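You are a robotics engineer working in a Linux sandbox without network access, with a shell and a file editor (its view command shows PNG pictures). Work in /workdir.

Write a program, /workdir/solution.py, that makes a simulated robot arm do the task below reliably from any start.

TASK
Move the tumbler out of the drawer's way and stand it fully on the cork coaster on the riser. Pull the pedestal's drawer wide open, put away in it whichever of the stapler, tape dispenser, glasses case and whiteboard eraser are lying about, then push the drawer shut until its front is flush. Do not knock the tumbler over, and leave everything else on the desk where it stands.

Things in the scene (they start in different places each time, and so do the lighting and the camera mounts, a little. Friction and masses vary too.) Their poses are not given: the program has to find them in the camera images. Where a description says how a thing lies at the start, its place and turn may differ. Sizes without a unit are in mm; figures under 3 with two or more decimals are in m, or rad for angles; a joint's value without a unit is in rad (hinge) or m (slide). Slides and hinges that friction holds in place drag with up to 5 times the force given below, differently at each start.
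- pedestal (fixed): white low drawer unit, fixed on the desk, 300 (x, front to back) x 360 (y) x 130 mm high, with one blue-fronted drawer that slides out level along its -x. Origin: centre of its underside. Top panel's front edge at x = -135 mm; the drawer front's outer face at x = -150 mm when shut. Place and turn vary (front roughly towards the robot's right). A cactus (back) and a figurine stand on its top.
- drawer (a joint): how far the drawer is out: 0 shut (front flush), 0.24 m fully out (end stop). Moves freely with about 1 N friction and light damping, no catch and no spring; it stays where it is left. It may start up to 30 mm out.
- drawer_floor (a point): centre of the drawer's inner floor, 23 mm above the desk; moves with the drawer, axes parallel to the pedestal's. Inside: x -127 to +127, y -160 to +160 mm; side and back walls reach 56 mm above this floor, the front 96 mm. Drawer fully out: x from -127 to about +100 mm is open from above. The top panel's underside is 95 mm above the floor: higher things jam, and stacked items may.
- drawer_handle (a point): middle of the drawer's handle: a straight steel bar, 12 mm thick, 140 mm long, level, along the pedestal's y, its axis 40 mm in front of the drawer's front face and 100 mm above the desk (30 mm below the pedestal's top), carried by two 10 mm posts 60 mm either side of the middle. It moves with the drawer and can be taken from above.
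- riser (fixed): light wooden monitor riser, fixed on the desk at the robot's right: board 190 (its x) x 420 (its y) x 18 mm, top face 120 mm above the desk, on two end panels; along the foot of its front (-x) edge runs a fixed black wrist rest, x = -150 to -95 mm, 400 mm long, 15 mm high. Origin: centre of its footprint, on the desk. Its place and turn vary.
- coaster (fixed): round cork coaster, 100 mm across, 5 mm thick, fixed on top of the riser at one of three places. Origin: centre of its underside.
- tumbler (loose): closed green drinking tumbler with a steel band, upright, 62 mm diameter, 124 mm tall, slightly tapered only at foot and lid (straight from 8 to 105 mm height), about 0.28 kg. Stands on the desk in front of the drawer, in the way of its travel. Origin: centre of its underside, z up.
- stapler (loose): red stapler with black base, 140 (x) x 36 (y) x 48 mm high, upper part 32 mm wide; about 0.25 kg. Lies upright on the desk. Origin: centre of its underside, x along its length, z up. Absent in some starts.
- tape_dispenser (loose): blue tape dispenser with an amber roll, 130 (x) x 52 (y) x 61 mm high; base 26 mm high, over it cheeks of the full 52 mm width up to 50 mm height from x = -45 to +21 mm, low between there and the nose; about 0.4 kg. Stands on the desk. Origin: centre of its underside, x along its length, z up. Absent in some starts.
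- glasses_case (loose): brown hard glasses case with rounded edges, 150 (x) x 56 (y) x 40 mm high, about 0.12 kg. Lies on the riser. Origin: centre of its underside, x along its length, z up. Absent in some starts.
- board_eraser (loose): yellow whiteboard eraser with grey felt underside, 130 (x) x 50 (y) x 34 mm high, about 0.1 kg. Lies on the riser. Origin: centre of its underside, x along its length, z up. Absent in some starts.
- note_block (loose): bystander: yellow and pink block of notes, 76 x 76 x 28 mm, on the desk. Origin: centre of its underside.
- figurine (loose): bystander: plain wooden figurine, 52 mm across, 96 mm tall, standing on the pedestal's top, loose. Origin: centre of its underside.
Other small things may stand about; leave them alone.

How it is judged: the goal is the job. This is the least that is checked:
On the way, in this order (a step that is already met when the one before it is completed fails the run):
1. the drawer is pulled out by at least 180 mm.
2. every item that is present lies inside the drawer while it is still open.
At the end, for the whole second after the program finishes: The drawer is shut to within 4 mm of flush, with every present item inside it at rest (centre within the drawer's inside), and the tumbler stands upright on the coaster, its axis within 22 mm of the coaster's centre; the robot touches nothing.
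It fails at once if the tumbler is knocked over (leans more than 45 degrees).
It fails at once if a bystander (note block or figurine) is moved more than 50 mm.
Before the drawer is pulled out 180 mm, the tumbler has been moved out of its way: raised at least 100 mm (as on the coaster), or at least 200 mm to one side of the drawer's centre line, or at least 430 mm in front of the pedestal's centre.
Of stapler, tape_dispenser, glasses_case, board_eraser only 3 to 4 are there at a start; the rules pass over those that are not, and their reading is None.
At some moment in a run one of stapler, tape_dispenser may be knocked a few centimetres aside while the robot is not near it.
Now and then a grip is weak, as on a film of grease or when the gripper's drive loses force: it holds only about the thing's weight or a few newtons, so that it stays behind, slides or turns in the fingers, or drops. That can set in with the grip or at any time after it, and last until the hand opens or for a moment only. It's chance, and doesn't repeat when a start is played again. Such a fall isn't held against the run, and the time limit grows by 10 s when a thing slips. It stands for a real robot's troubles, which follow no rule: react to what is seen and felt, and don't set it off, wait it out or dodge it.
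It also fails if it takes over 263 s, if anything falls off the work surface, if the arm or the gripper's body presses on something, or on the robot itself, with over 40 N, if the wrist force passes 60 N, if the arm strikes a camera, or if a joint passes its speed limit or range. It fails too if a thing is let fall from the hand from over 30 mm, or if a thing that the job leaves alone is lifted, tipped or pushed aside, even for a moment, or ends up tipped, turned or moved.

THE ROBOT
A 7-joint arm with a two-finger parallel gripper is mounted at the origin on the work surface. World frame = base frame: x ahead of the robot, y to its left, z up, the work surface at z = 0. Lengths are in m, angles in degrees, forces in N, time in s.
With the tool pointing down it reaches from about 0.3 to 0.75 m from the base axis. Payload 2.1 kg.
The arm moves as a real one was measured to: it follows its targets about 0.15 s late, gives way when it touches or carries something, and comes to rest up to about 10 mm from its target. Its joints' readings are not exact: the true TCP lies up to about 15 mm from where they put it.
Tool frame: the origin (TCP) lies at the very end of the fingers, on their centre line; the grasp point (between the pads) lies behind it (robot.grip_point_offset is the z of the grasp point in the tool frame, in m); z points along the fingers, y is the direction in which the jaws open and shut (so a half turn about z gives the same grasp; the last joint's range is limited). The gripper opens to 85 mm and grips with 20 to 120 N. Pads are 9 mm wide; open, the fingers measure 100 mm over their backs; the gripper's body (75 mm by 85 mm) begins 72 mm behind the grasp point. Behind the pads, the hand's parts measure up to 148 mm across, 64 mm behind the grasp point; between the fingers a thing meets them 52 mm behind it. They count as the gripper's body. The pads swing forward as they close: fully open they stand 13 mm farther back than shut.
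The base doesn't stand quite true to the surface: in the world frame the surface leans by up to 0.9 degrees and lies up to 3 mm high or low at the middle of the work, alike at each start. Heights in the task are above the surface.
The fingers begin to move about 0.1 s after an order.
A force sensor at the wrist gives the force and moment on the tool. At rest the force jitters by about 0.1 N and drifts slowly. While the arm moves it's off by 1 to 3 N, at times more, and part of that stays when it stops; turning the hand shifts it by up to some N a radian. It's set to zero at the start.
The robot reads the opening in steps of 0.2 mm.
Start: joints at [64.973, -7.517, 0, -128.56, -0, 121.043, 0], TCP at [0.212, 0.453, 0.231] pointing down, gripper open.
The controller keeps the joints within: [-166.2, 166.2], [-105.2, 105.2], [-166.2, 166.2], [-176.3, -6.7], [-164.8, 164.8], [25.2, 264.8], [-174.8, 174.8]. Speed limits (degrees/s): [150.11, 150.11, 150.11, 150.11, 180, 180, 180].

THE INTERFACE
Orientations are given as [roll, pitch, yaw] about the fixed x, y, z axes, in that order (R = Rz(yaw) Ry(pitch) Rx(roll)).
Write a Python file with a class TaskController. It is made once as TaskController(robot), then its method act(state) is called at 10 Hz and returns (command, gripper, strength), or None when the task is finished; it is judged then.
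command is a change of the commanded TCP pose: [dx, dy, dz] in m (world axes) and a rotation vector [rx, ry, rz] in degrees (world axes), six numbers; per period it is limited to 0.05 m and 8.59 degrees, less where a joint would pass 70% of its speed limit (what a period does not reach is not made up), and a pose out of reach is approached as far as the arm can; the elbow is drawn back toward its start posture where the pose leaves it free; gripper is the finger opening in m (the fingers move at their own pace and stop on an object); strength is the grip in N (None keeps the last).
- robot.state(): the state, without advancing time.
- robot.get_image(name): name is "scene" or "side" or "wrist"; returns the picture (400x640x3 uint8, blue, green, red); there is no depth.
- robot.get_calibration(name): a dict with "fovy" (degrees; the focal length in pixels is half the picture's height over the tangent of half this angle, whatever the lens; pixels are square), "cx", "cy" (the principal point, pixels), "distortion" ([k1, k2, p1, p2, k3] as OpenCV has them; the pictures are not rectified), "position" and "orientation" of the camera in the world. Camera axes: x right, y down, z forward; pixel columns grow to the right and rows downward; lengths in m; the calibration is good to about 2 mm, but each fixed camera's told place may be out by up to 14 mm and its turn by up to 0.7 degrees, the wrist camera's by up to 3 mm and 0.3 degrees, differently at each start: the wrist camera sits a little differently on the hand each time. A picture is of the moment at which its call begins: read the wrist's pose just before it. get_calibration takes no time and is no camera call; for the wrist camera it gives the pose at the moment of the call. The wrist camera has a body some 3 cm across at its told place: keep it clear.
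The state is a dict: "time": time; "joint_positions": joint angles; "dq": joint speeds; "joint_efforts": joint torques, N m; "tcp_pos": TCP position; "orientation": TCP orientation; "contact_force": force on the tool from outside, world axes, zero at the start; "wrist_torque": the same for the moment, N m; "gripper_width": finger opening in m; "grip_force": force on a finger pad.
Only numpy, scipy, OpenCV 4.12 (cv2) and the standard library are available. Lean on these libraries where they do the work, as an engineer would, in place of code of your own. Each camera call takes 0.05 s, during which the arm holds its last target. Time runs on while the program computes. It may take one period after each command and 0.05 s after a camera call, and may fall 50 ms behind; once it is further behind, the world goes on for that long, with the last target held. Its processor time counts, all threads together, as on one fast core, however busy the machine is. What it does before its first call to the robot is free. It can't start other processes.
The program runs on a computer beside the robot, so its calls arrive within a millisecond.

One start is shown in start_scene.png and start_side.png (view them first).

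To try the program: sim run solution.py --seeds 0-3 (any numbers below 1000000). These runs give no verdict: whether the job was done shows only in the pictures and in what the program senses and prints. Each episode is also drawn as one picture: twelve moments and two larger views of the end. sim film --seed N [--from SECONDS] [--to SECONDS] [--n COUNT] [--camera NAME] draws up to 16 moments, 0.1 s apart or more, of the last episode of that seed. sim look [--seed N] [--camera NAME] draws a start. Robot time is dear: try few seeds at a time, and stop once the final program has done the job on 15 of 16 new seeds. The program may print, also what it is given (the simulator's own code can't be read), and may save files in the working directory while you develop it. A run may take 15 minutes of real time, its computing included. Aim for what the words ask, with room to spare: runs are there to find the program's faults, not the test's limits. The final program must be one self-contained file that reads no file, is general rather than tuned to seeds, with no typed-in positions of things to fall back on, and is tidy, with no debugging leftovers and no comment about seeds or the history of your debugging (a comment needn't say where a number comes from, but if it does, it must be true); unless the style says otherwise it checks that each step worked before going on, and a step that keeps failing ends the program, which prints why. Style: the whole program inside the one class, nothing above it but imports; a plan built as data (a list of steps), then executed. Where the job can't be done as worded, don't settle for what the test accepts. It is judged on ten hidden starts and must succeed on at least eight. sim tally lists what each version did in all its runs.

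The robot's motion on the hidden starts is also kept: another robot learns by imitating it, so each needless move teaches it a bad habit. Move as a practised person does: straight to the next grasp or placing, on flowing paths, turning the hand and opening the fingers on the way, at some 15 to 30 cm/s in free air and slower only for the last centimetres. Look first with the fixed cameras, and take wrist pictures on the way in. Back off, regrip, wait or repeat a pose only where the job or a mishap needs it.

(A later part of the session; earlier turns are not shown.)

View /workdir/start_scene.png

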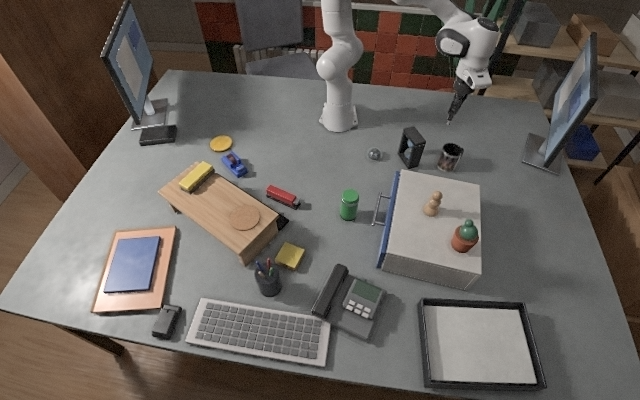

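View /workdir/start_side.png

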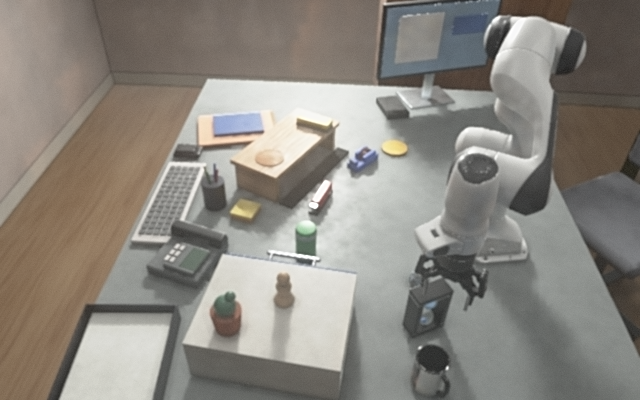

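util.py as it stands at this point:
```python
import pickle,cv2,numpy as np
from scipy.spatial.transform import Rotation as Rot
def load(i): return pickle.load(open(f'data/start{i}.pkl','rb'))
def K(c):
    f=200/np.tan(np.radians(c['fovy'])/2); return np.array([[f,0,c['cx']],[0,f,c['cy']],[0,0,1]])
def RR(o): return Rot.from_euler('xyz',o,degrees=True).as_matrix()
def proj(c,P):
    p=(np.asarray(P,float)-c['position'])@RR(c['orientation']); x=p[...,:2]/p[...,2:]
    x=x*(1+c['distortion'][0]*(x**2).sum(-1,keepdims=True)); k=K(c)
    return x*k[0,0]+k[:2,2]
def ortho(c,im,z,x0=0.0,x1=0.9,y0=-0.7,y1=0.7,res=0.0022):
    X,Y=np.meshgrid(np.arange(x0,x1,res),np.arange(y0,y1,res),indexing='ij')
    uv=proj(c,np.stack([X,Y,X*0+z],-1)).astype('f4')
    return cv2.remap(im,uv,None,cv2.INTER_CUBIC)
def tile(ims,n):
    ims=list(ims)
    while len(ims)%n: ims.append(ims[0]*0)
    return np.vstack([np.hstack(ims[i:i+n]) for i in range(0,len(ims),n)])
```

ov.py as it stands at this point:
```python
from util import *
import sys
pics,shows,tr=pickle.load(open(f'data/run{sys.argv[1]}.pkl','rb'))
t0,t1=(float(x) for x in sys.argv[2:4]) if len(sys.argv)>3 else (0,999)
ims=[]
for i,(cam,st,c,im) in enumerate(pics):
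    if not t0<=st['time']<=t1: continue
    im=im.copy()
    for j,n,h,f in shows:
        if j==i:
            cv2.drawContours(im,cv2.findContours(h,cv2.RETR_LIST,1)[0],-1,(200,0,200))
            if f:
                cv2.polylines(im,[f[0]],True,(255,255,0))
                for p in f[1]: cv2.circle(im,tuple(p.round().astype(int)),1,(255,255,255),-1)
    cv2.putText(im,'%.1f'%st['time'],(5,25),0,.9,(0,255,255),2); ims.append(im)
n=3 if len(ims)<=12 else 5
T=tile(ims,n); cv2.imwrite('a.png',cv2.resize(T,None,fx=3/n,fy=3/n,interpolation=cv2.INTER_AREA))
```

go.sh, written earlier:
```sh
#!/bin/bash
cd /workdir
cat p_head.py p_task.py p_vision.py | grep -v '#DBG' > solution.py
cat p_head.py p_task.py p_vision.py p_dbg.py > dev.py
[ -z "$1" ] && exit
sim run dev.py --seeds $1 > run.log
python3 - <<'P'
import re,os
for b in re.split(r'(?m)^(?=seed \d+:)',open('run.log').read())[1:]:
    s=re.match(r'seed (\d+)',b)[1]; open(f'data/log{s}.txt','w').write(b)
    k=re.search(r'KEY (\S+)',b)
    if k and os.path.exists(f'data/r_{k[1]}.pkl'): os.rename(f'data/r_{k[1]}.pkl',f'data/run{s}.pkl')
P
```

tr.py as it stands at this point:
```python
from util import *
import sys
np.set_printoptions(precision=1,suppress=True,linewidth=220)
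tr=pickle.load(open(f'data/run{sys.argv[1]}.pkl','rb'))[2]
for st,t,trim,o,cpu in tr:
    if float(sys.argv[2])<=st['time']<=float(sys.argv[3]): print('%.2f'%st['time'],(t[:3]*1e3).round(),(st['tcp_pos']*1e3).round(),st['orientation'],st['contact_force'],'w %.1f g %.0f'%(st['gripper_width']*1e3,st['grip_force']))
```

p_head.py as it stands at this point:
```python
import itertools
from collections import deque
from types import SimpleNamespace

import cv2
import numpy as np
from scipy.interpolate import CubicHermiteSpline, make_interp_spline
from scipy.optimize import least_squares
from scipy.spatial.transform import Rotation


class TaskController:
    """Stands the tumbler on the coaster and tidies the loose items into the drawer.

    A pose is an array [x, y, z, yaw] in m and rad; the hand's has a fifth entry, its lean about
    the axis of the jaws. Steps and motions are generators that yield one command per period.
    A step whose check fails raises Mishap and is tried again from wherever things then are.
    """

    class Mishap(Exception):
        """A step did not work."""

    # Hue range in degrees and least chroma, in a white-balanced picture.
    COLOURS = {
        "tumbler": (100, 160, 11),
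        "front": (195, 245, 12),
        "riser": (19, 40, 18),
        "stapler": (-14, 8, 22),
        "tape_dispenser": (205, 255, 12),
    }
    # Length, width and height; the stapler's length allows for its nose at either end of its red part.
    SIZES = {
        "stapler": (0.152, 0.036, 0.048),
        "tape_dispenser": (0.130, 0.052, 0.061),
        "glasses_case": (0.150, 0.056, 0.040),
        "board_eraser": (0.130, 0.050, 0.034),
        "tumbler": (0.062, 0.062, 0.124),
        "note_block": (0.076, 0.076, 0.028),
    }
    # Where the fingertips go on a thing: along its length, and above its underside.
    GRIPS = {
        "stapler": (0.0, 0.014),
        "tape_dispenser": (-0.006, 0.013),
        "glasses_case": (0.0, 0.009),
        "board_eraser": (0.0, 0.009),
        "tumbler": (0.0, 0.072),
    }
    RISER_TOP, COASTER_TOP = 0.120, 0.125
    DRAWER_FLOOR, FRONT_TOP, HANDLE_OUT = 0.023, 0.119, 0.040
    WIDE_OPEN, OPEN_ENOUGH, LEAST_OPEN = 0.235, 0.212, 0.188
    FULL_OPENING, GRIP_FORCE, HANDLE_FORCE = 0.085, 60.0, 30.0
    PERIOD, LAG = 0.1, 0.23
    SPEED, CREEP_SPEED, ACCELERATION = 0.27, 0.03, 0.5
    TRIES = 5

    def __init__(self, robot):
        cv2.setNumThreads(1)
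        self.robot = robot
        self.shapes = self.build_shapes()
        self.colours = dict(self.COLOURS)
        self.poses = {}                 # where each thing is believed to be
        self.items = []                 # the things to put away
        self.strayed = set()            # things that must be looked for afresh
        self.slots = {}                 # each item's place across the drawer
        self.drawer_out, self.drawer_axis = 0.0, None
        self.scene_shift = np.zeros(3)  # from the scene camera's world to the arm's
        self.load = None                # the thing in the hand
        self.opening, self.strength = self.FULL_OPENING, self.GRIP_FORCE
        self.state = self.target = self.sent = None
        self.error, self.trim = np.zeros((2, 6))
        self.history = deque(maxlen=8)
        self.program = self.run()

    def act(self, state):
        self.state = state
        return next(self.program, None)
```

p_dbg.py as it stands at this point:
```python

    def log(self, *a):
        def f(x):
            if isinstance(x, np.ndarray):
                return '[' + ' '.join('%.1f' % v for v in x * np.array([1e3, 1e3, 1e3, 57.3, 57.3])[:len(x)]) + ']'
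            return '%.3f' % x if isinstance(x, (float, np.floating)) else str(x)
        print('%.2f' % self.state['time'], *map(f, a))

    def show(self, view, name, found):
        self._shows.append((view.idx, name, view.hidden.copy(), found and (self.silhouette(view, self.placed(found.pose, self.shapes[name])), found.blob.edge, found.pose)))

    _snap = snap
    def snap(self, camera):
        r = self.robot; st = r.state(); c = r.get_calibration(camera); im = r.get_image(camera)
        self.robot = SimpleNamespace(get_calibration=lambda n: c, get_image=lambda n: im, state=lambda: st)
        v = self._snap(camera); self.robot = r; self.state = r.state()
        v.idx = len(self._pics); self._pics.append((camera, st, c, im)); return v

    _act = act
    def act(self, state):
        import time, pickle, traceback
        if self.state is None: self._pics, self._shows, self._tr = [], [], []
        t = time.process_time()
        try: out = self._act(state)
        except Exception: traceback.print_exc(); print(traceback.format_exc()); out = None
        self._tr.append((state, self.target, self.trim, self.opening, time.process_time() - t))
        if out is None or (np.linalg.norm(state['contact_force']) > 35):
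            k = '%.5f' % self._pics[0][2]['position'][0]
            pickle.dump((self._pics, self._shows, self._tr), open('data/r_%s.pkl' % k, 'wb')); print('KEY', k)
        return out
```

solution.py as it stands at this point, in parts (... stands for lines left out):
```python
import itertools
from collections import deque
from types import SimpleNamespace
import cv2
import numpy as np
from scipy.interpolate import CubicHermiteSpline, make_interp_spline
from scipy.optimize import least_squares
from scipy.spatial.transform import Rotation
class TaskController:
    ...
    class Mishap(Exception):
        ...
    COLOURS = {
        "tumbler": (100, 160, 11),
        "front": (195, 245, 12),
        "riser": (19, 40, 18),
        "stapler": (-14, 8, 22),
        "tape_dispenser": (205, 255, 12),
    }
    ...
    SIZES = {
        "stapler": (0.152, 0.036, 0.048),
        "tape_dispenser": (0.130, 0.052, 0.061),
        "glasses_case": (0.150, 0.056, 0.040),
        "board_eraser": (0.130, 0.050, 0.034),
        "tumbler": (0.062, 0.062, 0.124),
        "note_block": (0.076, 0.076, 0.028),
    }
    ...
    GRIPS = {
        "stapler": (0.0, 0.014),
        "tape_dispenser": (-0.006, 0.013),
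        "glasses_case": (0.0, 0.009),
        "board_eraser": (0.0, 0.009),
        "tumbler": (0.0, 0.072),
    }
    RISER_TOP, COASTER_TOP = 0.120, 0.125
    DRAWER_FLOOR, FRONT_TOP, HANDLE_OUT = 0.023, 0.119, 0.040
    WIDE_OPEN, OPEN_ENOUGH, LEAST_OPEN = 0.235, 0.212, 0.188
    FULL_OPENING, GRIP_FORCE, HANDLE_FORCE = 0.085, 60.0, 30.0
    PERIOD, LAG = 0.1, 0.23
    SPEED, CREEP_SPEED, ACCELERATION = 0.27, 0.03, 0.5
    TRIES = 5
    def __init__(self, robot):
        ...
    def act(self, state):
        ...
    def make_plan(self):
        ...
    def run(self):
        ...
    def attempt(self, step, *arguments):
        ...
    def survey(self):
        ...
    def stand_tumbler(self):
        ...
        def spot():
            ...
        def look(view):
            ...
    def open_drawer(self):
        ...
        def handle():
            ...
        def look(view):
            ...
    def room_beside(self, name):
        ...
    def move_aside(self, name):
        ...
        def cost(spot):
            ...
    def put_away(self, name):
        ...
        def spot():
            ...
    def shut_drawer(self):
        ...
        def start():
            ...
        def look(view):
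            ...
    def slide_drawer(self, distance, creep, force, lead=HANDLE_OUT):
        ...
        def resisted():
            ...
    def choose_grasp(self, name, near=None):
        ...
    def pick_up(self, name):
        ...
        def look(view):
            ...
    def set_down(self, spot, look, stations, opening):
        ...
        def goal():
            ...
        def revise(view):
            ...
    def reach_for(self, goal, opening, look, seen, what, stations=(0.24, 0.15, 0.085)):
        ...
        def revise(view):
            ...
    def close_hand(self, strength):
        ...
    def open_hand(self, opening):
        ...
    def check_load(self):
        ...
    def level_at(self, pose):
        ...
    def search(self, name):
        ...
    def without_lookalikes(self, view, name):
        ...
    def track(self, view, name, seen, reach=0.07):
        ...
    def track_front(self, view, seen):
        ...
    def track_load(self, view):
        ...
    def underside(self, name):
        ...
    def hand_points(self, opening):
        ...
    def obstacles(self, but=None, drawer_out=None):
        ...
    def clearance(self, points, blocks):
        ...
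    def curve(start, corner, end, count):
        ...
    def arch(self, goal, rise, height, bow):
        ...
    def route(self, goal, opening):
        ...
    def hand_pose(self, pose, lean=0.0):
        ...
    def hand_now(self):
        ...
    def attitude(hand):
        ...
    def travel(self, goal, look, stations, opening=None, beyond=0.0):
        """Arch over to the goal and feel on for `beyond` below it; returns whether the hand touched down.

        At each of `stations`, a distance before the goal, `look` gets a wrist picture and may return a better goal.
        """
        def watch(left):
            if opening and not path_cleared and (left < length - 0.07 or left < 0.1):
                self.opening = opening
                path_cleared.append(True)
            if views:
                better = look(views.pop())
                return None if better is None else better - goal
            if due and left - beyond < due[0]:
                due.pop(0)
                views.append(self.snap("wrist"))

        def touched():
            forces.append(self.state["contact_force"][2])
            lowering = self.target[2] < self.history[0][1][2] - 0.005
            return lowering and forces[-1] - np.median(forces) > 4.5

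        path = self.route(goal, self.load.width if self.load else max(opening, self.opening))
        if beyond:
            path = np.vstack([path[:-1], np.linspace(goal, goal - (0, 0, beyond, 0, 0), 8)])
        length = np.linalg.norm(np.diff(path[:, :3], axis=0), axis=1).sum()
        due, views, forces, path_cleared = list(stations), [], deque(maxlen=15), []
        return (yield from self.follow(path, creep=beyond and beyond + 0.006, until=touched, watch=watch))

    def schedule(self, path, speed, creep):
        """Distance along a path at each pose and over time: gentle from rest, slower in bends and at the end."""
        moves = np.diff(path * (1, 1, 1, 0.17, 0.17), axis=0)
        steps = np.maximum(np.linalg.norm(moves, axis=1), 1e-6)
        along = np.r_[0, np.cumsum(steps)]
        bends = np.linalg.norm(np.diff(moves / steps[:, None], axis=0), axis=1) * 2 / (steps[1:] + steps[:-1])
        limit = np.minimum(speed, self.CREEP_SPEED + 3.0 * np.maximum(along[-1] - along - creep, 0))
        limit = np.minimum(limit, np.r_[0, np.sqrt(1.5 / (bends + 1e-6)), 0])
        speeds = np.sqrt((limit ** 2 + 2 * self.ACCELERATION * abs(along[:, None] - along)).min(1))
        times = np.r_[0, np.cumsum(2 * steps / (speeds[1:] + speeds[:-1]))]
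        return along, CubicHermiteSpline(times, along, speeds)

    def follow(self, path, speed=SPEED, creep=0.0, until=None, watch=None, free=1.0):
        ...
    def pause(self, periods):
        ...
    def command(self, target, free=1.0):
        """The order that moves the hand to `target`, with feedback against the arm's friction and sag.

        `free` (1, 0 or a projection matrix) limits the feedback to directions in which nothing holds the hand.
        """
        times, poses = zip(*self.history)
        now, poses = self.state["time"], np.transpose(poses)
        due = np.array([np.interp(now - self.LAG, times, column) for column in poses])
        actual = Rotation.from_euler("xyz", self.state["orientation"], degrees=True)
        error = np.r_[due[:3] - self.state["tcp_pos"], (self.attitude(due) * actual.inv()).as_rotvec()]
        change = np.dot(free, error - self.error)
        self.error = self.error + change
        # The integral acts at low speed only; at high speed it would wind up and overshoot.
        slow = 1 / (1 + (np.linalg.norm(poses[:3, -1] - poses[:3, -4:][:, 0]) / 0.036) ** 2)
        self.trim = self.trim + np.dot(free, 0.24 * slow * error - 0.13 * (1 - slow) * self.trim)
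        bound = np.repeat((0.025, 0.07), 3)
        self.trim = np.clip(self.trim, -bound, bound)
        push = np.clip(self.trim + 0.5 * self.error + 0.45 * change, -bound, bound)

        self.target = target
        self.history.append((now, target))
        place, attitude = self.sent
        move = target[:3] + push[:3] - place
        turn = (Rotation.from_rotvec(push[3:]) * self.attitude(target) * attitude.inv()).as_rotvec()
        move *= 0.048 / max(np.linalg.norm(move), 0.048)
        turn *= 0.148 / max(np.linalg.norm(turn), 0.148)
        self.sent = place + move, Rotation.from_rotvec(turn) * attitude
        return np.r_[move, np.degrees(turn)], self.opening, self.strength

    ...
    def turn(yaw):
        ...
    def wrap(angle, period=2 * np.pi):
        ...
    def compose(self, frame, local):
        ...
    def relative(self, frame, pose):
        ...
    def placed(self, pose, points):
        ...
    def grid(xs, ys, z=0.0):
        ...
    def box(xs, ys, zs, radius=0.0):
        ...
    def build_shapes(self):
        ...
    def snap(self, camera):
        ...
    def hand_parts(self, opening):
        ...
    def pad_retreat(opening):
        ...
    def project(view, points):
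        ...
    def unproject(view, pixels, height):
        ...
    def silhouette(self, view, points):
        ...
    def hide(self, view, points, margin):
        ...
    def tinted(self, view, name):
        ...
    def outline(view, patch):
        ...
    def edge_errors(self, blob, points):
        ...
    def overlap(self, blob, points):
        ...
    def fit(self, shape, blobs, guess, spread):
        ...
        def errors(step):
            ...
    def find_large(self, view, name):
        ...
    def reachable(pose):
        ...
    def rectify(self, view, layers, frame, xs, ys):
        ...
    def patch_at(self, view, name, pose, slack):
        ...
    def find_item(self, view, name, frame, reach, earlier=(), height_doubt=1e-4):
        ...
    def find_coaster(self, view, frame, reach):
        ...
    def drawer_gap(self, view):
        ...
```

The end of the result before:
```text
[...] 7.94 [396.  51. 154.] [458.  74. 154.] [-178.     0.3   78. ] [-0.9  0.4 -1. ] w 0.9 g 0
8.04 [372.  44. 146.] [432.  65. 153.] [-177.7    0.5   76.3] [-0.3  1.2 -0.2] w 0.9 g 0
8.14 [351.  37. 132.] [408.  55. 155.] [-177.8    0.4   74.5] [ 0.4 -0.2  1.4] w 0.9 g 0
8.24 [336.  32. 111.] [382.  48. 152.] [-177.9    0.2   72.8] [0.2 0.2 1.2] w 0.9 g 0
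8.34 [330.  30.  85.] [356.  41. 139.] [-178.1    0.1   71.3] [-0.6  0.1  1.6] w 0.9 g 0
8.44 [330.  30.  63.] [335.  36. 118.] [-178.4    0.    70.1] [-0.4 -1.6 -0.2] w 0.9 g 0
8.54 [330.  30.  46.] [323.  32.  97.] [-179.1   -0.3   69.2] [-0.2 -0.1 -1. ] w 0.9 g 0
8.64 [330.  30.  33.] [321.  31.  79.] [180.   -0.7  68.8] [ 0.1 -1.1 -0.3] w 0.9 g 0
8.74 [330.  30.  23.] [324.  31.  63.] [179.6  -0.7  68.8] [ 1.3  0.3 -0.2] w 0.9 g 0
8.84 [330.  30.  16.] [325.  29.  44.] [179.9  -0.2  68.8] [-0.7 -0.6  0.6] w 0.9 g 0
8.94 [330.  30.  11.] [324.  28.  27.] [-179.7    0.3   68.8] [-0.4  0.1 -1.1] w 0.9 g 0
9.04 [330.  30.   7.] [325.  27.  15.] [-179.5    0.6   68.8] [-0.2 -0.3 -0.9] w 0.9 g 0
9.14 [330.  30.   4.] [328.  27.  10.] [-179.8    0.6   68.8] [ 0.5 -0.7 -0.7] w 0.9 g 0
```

```bash
cd /workdir; cat > pl.py <<'E'
from util import *
import sys
tr=pickle.load(open(f'data/run{sys.argv[1]}.pkl','rb'))[2]
T=np.array([s[0]['time'] for s in tr]);Rf=np.array([s[1] for s in tr]);X=np.array([s[0]['tcp_pos'] for s in tr]);F=np.array([s[0]['contact_force'] for s in tr]);O=np.array([s[0]['orientation'] for s in tr]);O[:,0]=O[:,0]%360-180
E=X-np.array([np.interp(T-.23,T,c) for c in Rf.T[:3]]).T
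V=np.gradient(X,T,axis=0);rows=[]
for name,Y,r in(('err mm +-20',E*1e3,20),('vel +-.4',np.c_[V,np.linalg.norm(V,axis=1)],.4),('F +-20',F,20),('tilt +-4',O[:,:2],4),('z,w,grip',np.c_[X[:,2]*300,[s[0]['gripper_width']*1e3 for s in tr],[s[0]['grip_force'] for s in tr]]-50,50)):
    im=np.full((220,1900,3),255,'u1');x=T/T[-1]*1890
    for t in range(0,int(T[-1]),2): u=int(t/T[-1]*1890);cv2.line(im,(u,0),(u,220),(220,)*3);cv2.putText(im,str(t),(u,215),0,.4,(0,0,0))
    for y in(0,55,110,165): cv2.line(im,(0,y),(1900,y),(200,)*3)
    for y,c in zip(Y.T,[(0,0,255),(0,160,0),(255,0,0),(0,0,0)]): cv2.polylines(im,[np.c_[x,110-y/r*110].astype('i4')],False,c,1,cv2.LINE_AA)
    cv2.putText(im,name,(5,15),0,.5,(0,0,0));rows.append(im)
cv2.imwrite('b.png',np.vstack(rows))
E
python3 pl.py 2
```

View /workdir/b.png

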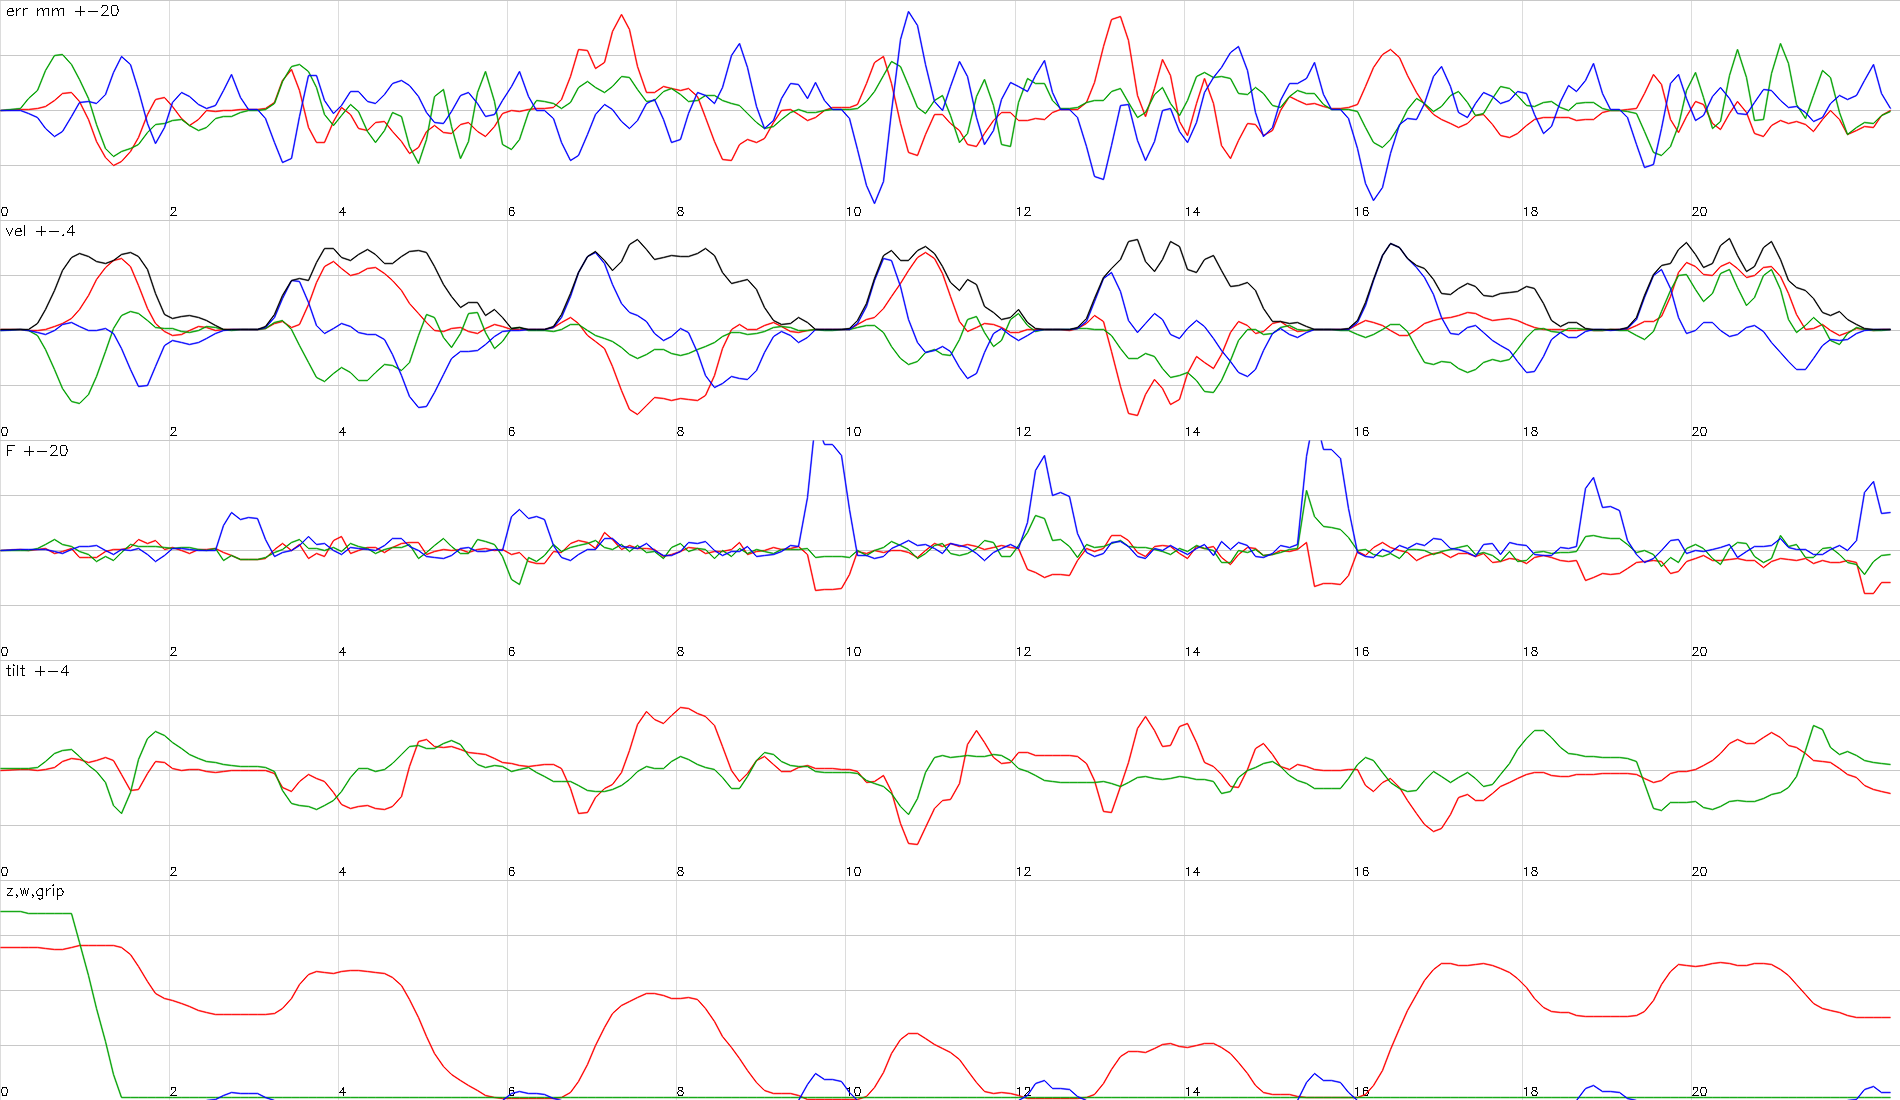

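```bash
cd /workdir; python3 - <<'E'
s=open('p_task.py').read()
s=s.replace("self.trim + 0.5 * self.error + 0.45 * change","self.trim + 0.25 * self.error").replace("0.24 * slow","0.2 * slow").replace("self.CREEP_SPEED + 3.0","self.CREEP_SPEED + 2.5").replace("beyond + 0.006","beyond + 0.008")
s=s.replace('''        change = np.dot(free, error - self.error)
        self.error = self.error + change
''','''        self.error = self.error + np.dot(free, error - self.error)
''')
open('p_task.py','w').write(s)
s=open('p_head.py').read()
s=s.replace("(0.0, 0.014)","(0.0, 0.016)").replace("(-0.006, 0.013)","(-0.006, 0.015)").replace("(0.0, 0.009)","(0.0, 0.014)").replace("0.27, 0.03,","0.27, 0.027,").replace("0.1, 0.23","0.1, 0.22")
open('p_head.py','w').write(s)
E
sed -i 's/self.target, self.trim, self.opening/self.target, self.sent, self.opening/' p_dbg.py; ./go.sh 0; cat run.log; python3 ov.py 0; python3 pl.py 0
```

View /workdir/a.png

View /workdir/b.png

```text
seed 0: ran (58.71 s, 0.11 s of it while the program computed)
  peaks (forces smoothed over 0.04 s; joint_speed as a share of its limit): {'wrist_N': 25.95, 'joint_speed': 0.51}
  printed:
    0.00 STEP survey
    0.05 survey tumbler [455.4 121.4 -0.0 81.3] front [516.0 279.3 0.0 81.1] riser [576.6 -403.9 0.0 322.0] stapler [424.9 -27.5 -0.0 444.0] tape_dispenser [342.2 -238.7 0.0 420.9] glasses_case [476.7 -485.1 120.0 157.9] board_eraser [565.1 -378.2 120.0 315.0] note_block [665.7 -90.7 0.0 407.9] coaster [639.4 -275.2 125.0 322.0]
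    0.26 STEP stand_tumbler
    0.26 route 1 0.233 0.000 -0.003
    1.91   track tumbler [491.8 121.9 -1.9 81.3] 0.818 47.040 72
    1.91    grasp [491.8 121.9 64.0 114.9 0.0] 0.085 0.050
    2.26   track tumbler [487.1 121.8 -2.4 81.3] 0.958 4.842 72
    2.26    grasp [487.1 121.8 63.5 114.9 0.0] 0.085 0.049
    2.51   track tumbler [483.3 119.4 -0.2 81.3] 0.960 8.245 72
    2.51    grasp [483.3 119.4 65.7 114.9 0.0] 0.085 0.046
    3.71 closed 0.060 67.034 [484.3 119.6 65.7 114.7] [483.4 119.4 65.7 114.9 0.0]
    3.71 route 1 0.276 0.000 -0.003
    5.76   load [0.2 0.0 -65.8 0.0 0.0] [0.7 -0.4 -66.0 0.0 0.6] 0.990 0.858 25
    5.76 coaster [673.2 -243.8 125.0 322.0] 0.282
    6.01   load [0.7 -0.4 -65.8 0.0 0.0] [1.0 0.2 -66.6 -0.0 0.2] 0.987 1.905 25
    6.01 coaster [667.3 -277.3 125.0 322.0] 0.337
    6.26   load [1.0 0.2 -65.8 0.0 0.0] [1.0 0.4 -66.4 -0.0 0.6] 0.987 2.277 25
    6.26 coaster [663.9 -284.8 125.0 322.0] 0.516
    7.36 touch True [0.6 0.6 5.2 0.3]
    7.71   track tumbler [662.9 -277.1 130.3 103.3] 0.944 25.881 56
    7.71 STEP open_drawer
    7.76   track stapler [452.8 -29.5 -0.1 444.0] 0.872 2.779 72
    7.76 route 1 0.260 0.000 -0.003
    10.41   front [551.4 270.4 -0.5 84.1] 0.964 3.899 65
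    10.41 gap 0.023
    10.76   front [551.1 270.8 -0.0 83.1] 0.946 4.669 59
    10.76 gap 0.023
    11.01   front [550.9 271.5 1.6 82.9] 0.959 6.605 57
    11.01 gap 0.024
    12.26   track stapler
    12.26 room 0.235 0.010
    14.46 slid False 0.236
    14.96 STEP put_away stapler
    14.96 route 1 0.149 0.000 -0.003
    16.21   track stapler [455.7 -35.6 -1.3 447.6] 0.979 1.155 72
    16.21    grasp [455.7 -35.6 13.1 87.6 0.0] 0.066 0.017
    16.56   track stapler [454.5 -33.9 -1.3 447.5] 0.984 0.921 72
    16.56    grasp [454.5 -33.9 13.0 87.5 0.0] 0.066 0.016
    16.81   track stapler [452.6 -32.5 -0.6 447.5] 0.980 1.194 72
    16.81    grasp [452.6 -32.5 13.8 87.5 0.0] 0.066 0.014
    18.11 closed 0.030 63.328 [453.4 -32.5 14.0 88.4] [452.6 -32.5 13.7 87.5 0.0]
    18.11 route 10 0.199 0.000 -0.003
    19.96   load [-0.1 0.0 -14.6 0.0 0.0] [-18.5 0.4 -15.4 -1.1 26.5] 0.971 13.435 42
    19.96   front [519.0 65.0 1.3 83.1] 0.923 9.268 58
    20.21   load [-18.5 0.4 -14.6 0.0 0.0] [-29.5 0.9 -13.9 -2.6 0.1] 0.624 71.408 42
    20.21   front [515.3 63.4 1.2 82.9] 0.947 4.817 63
    20.61 touch True [-3.2 0.9 30.4 0.2]
    20.86   track stapler [645.6 192.7 35.9 82.9] 0.939 18.555 58
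    20.86 in drawer [144.4 -113.3 34.8 -0.0] -0.114
    20.86 STEP put_away tape_dispenser
    20.86 route 4 0.158 0.000 -0.003
    23.01   track tape_dispenser [375.3 -246.6 9.2 422.3] 0.986 2.929 57
    23.01    grasp [372.5 -251.9 20.2 62.2 0.0] 0.082 0.074
    23.36   track tape_dispenser [372.2 -246.2 8.8 422.8] 0.980 1.997 72
    23.36    grasp [369.5 -251.6 19.9 62.8 0.0] 0.082 0.077
    23.61   track tape_dispenser [369.8 -245.5 7.0 422.7] 0.979 2.688 72
    23.61    grasp [367.0 -250.8 18.0 62.7 0.0] 0.082 0.079
    24.91 closed 0.050 65.886 [367.4 -250.6 17.6 62.5] [367.1 -250.8 18.0 62.7 0.0]
    24.91 route 10 0.195 0.000 -0.003
    27.36   load [5.6 0.0 -10.6 0.0 0.0]
    27.36   front [512.9 68.5 14.4 83.7] 0.876 21.071 65
    27.61   load [5.6 0.0 -10.6 0.0 0.0] [7.8 0.4 -13.4 0.2 0.4] 0.988 2.365 35
    27.61   front [514.2 71.4 14.7 82.8] 0.906 10.795 70
    29.31 touch True [0.7 0.1 -11.7 -0.0]
    29.56   track tape_dispenser [427.4 220.9 23.6 82.9] 0.985 4.035 44
    29.56 in drawer [137.5 104.9 9.0 0.1] 0.106
    29.56 STEP put_away board_eraser
    29.56 route 3 0.215 0.120 -0.003
    32.71   track board_eraser
    32.96   track board_eraser [601.8 -382.4 120.3 316.7] 0.954 1.236 38
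    32.96    grasp [601.8 -382.4 130.7 -43.4 0.0] 0.080 0.017
    33.21   track board_eraser [590.7 -382.4 132.2 315.5] 0.935 17.929 59
    33.21    grasp [590.7 -382.4 142.5 -44.6 0.0] 0.080 0.024
    34.61 closed 0.047 63.214 [592.6 -380.5 143.0 -44.8] [590.7 -382.4 142.5 -44.6 0.0]
    34.61 route 9 0.217 0.120 -0.003
    37.76   load [-0.0 0.0 -10.8 0.0 0.0] [-3.2 -0.2 -3.8 0.3 0.6] 0.984 5.934 36
    37.76   front [513.0 68.9 14.7 83.1] 0.900 8.037 58
    38.11   load [-3.2 -0.2 -10.8 0.0 0.0] [-3.5 -0.9 -6.5 0.1 0.3] 0.980 3.886 36
    38.11   front [523.3 66.7 -0.4 82.7] 0.783 57.959 71
    39.31 touch True [-2.1 0.4 5.0 0.1]
    39.56   track board_eraser [500.1 191.2 26.6 82.0] 0.639 271.590 45
    39.56 in drawer [120.5 38.9 26.9 -0.7] 0.032
    39.56 STEP put_away glasses_case
    39.56 route 1 0.214 0.000 -0.003
    42.61   track glasses_case [520.9 -501.3 122.4 325.6] 0.918 29.563 72
    42.61    grasp [520.9 -501.3 131.6 -34.4 0.0] 0.085 0.025
    42.96   track glasses_case [517.1 -499.0 117.0 326.0] 0.955 9.624 57
    42.96    grasp [517.1 -499.0 126.2 -34.1 0.0] 0.085 0.019
    43.21   track glasses_case [512.5 -495.9 118.9 325.4] 0.950 9.890 59
    43.21    grasp [512.5 -495.9 128.1 -34.6 0.0] 0.085 0.021
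    44.51 closed 0.055 65.787 [514.3 -495.8 128.2 -34.6] [512.5 -495.9 128.1 -34.6 0.0]
    44.51 route 5 0.177 0.060 -0.003
    47.66   load [-1.5 0.0 -9.3 0.0 0.0] [-7.1 0.0 -0.3 0.8 0.8] 0.985 7.407 39
    47.66   front [520.8 66.9 0.4 83.3] 0.939 4.988 52
    48.01   load [-7.1 0.0 -9.3 0.0 0.0] [-7.9 0.4 -3.9 0.8 0.4] 0.991 4.225 41
    48.01   front [520.2 64.8 -0.4 82.7] 0.874 22.415 70
    48.31 touch True [-2.7 -0.4 37.8 -0.1]
    48.56   track glasses_case [581.1 192.7 67.9 83.1] 0.975 11.877 51
    48.56 in drawer [134.7 -44.2 68.3 0.4] -0.045
    48.6 s, put_away glasses_case: it does not lie on the drawer's floor
    48.66 STEP put_away glasses_case
    48.66 route 1 0.162 0.000 -0.003
    48.81   track glasses_case [581.0 192.7 68.2 83.1] 0.975 9.094 50
    48.81    grasp [581.0 192.7 77.4 83.1 0.0] 0.085 0.006
    49.16   track glasses_case [580.4 192.9 66.6 83.9] 0.966 13.690 62
    49.16    grasp [580.4 192.9 75.8 83.9 0.0] 0.085 0.005
    49.71   track glasses_case [583.0 192.4 63.4 83.6] 0.949 13.520 72
    49.71    grasp [583.0 192.4 72.7 83.6 0.0] 0.085 0.002
    51.11 closed 0.054 64.227 [583.1 191.4 72.1 83.5] [583.0 192.4 72.7 83.6 0.0]
    51.11 route 1 0.116 0.000 -0.003
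    51.26   load [1.0 0.0 -8.7 0.0 0.0] [0.4 0.9 -7.2 0.1 4.7] 0.980 8.945 43
    51.26   front [562.6 41.2 -0.1 84.8] 0.970 6.311 35
    51.61   load [0.4 0.9 -8.7 0.0 0.0] [0.9 0.7 -7.4 -0.2 2.7] 0.977 7.963 36
    51.61   front [559.8 41.9 0.1 84.5] 0.969 1.702 35
    52.41 touch True [-1.2 -1.6 38.9 -0.1]
    52.66   track glasses_case [610.4 173.4 60.4 83.9] 0.848 92.243 39
    52.66 in drawer [135.7 -37.8 60.3 -0.6] -0.045
    52.7 s, put_away glasses_case: it does not lie on the drawer's floor
    52.76 STEP put_away glasses_case
    52.76 route 1 0.155 0.000 -0.003
    52.91   track glasses_case [611.8 172.7 64.9 84.3] 0.865 82.693 39
    52.91    grasp [611.8 172.7 74.1 84.3 0.0] 0.085 0.003
    53.26   track glasses_case [619.6 174.8 74.6 74.3] 0.902 40.769 40
    53.26    grasp [619.6 174.8 83.8 74.3 0.0] 0.085 0.013
    53.71   track glasses_case
    55.51 closed 0.000 0.000 [619.1 174.6 82.8 74.4] [619.6 174.8 83.8 74.3 0.0]
    56.2 s, put_away glasses_case: the fingers missed it
    56.31 STEP put_away glasses_case
    56.8 s, put_away glasses_case: cannot find the glasses_case
    56.86 STEP put_away glasses_case
    57.3 s, put_away glasses_case: cannot find the glasses_case
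    Giving up: put_away glasses_case failed 5 times, for the reasons above
    KEY 1.24354
seed 0 drawn, picture: /workdir/pics/film_50_0.png
1 run
```

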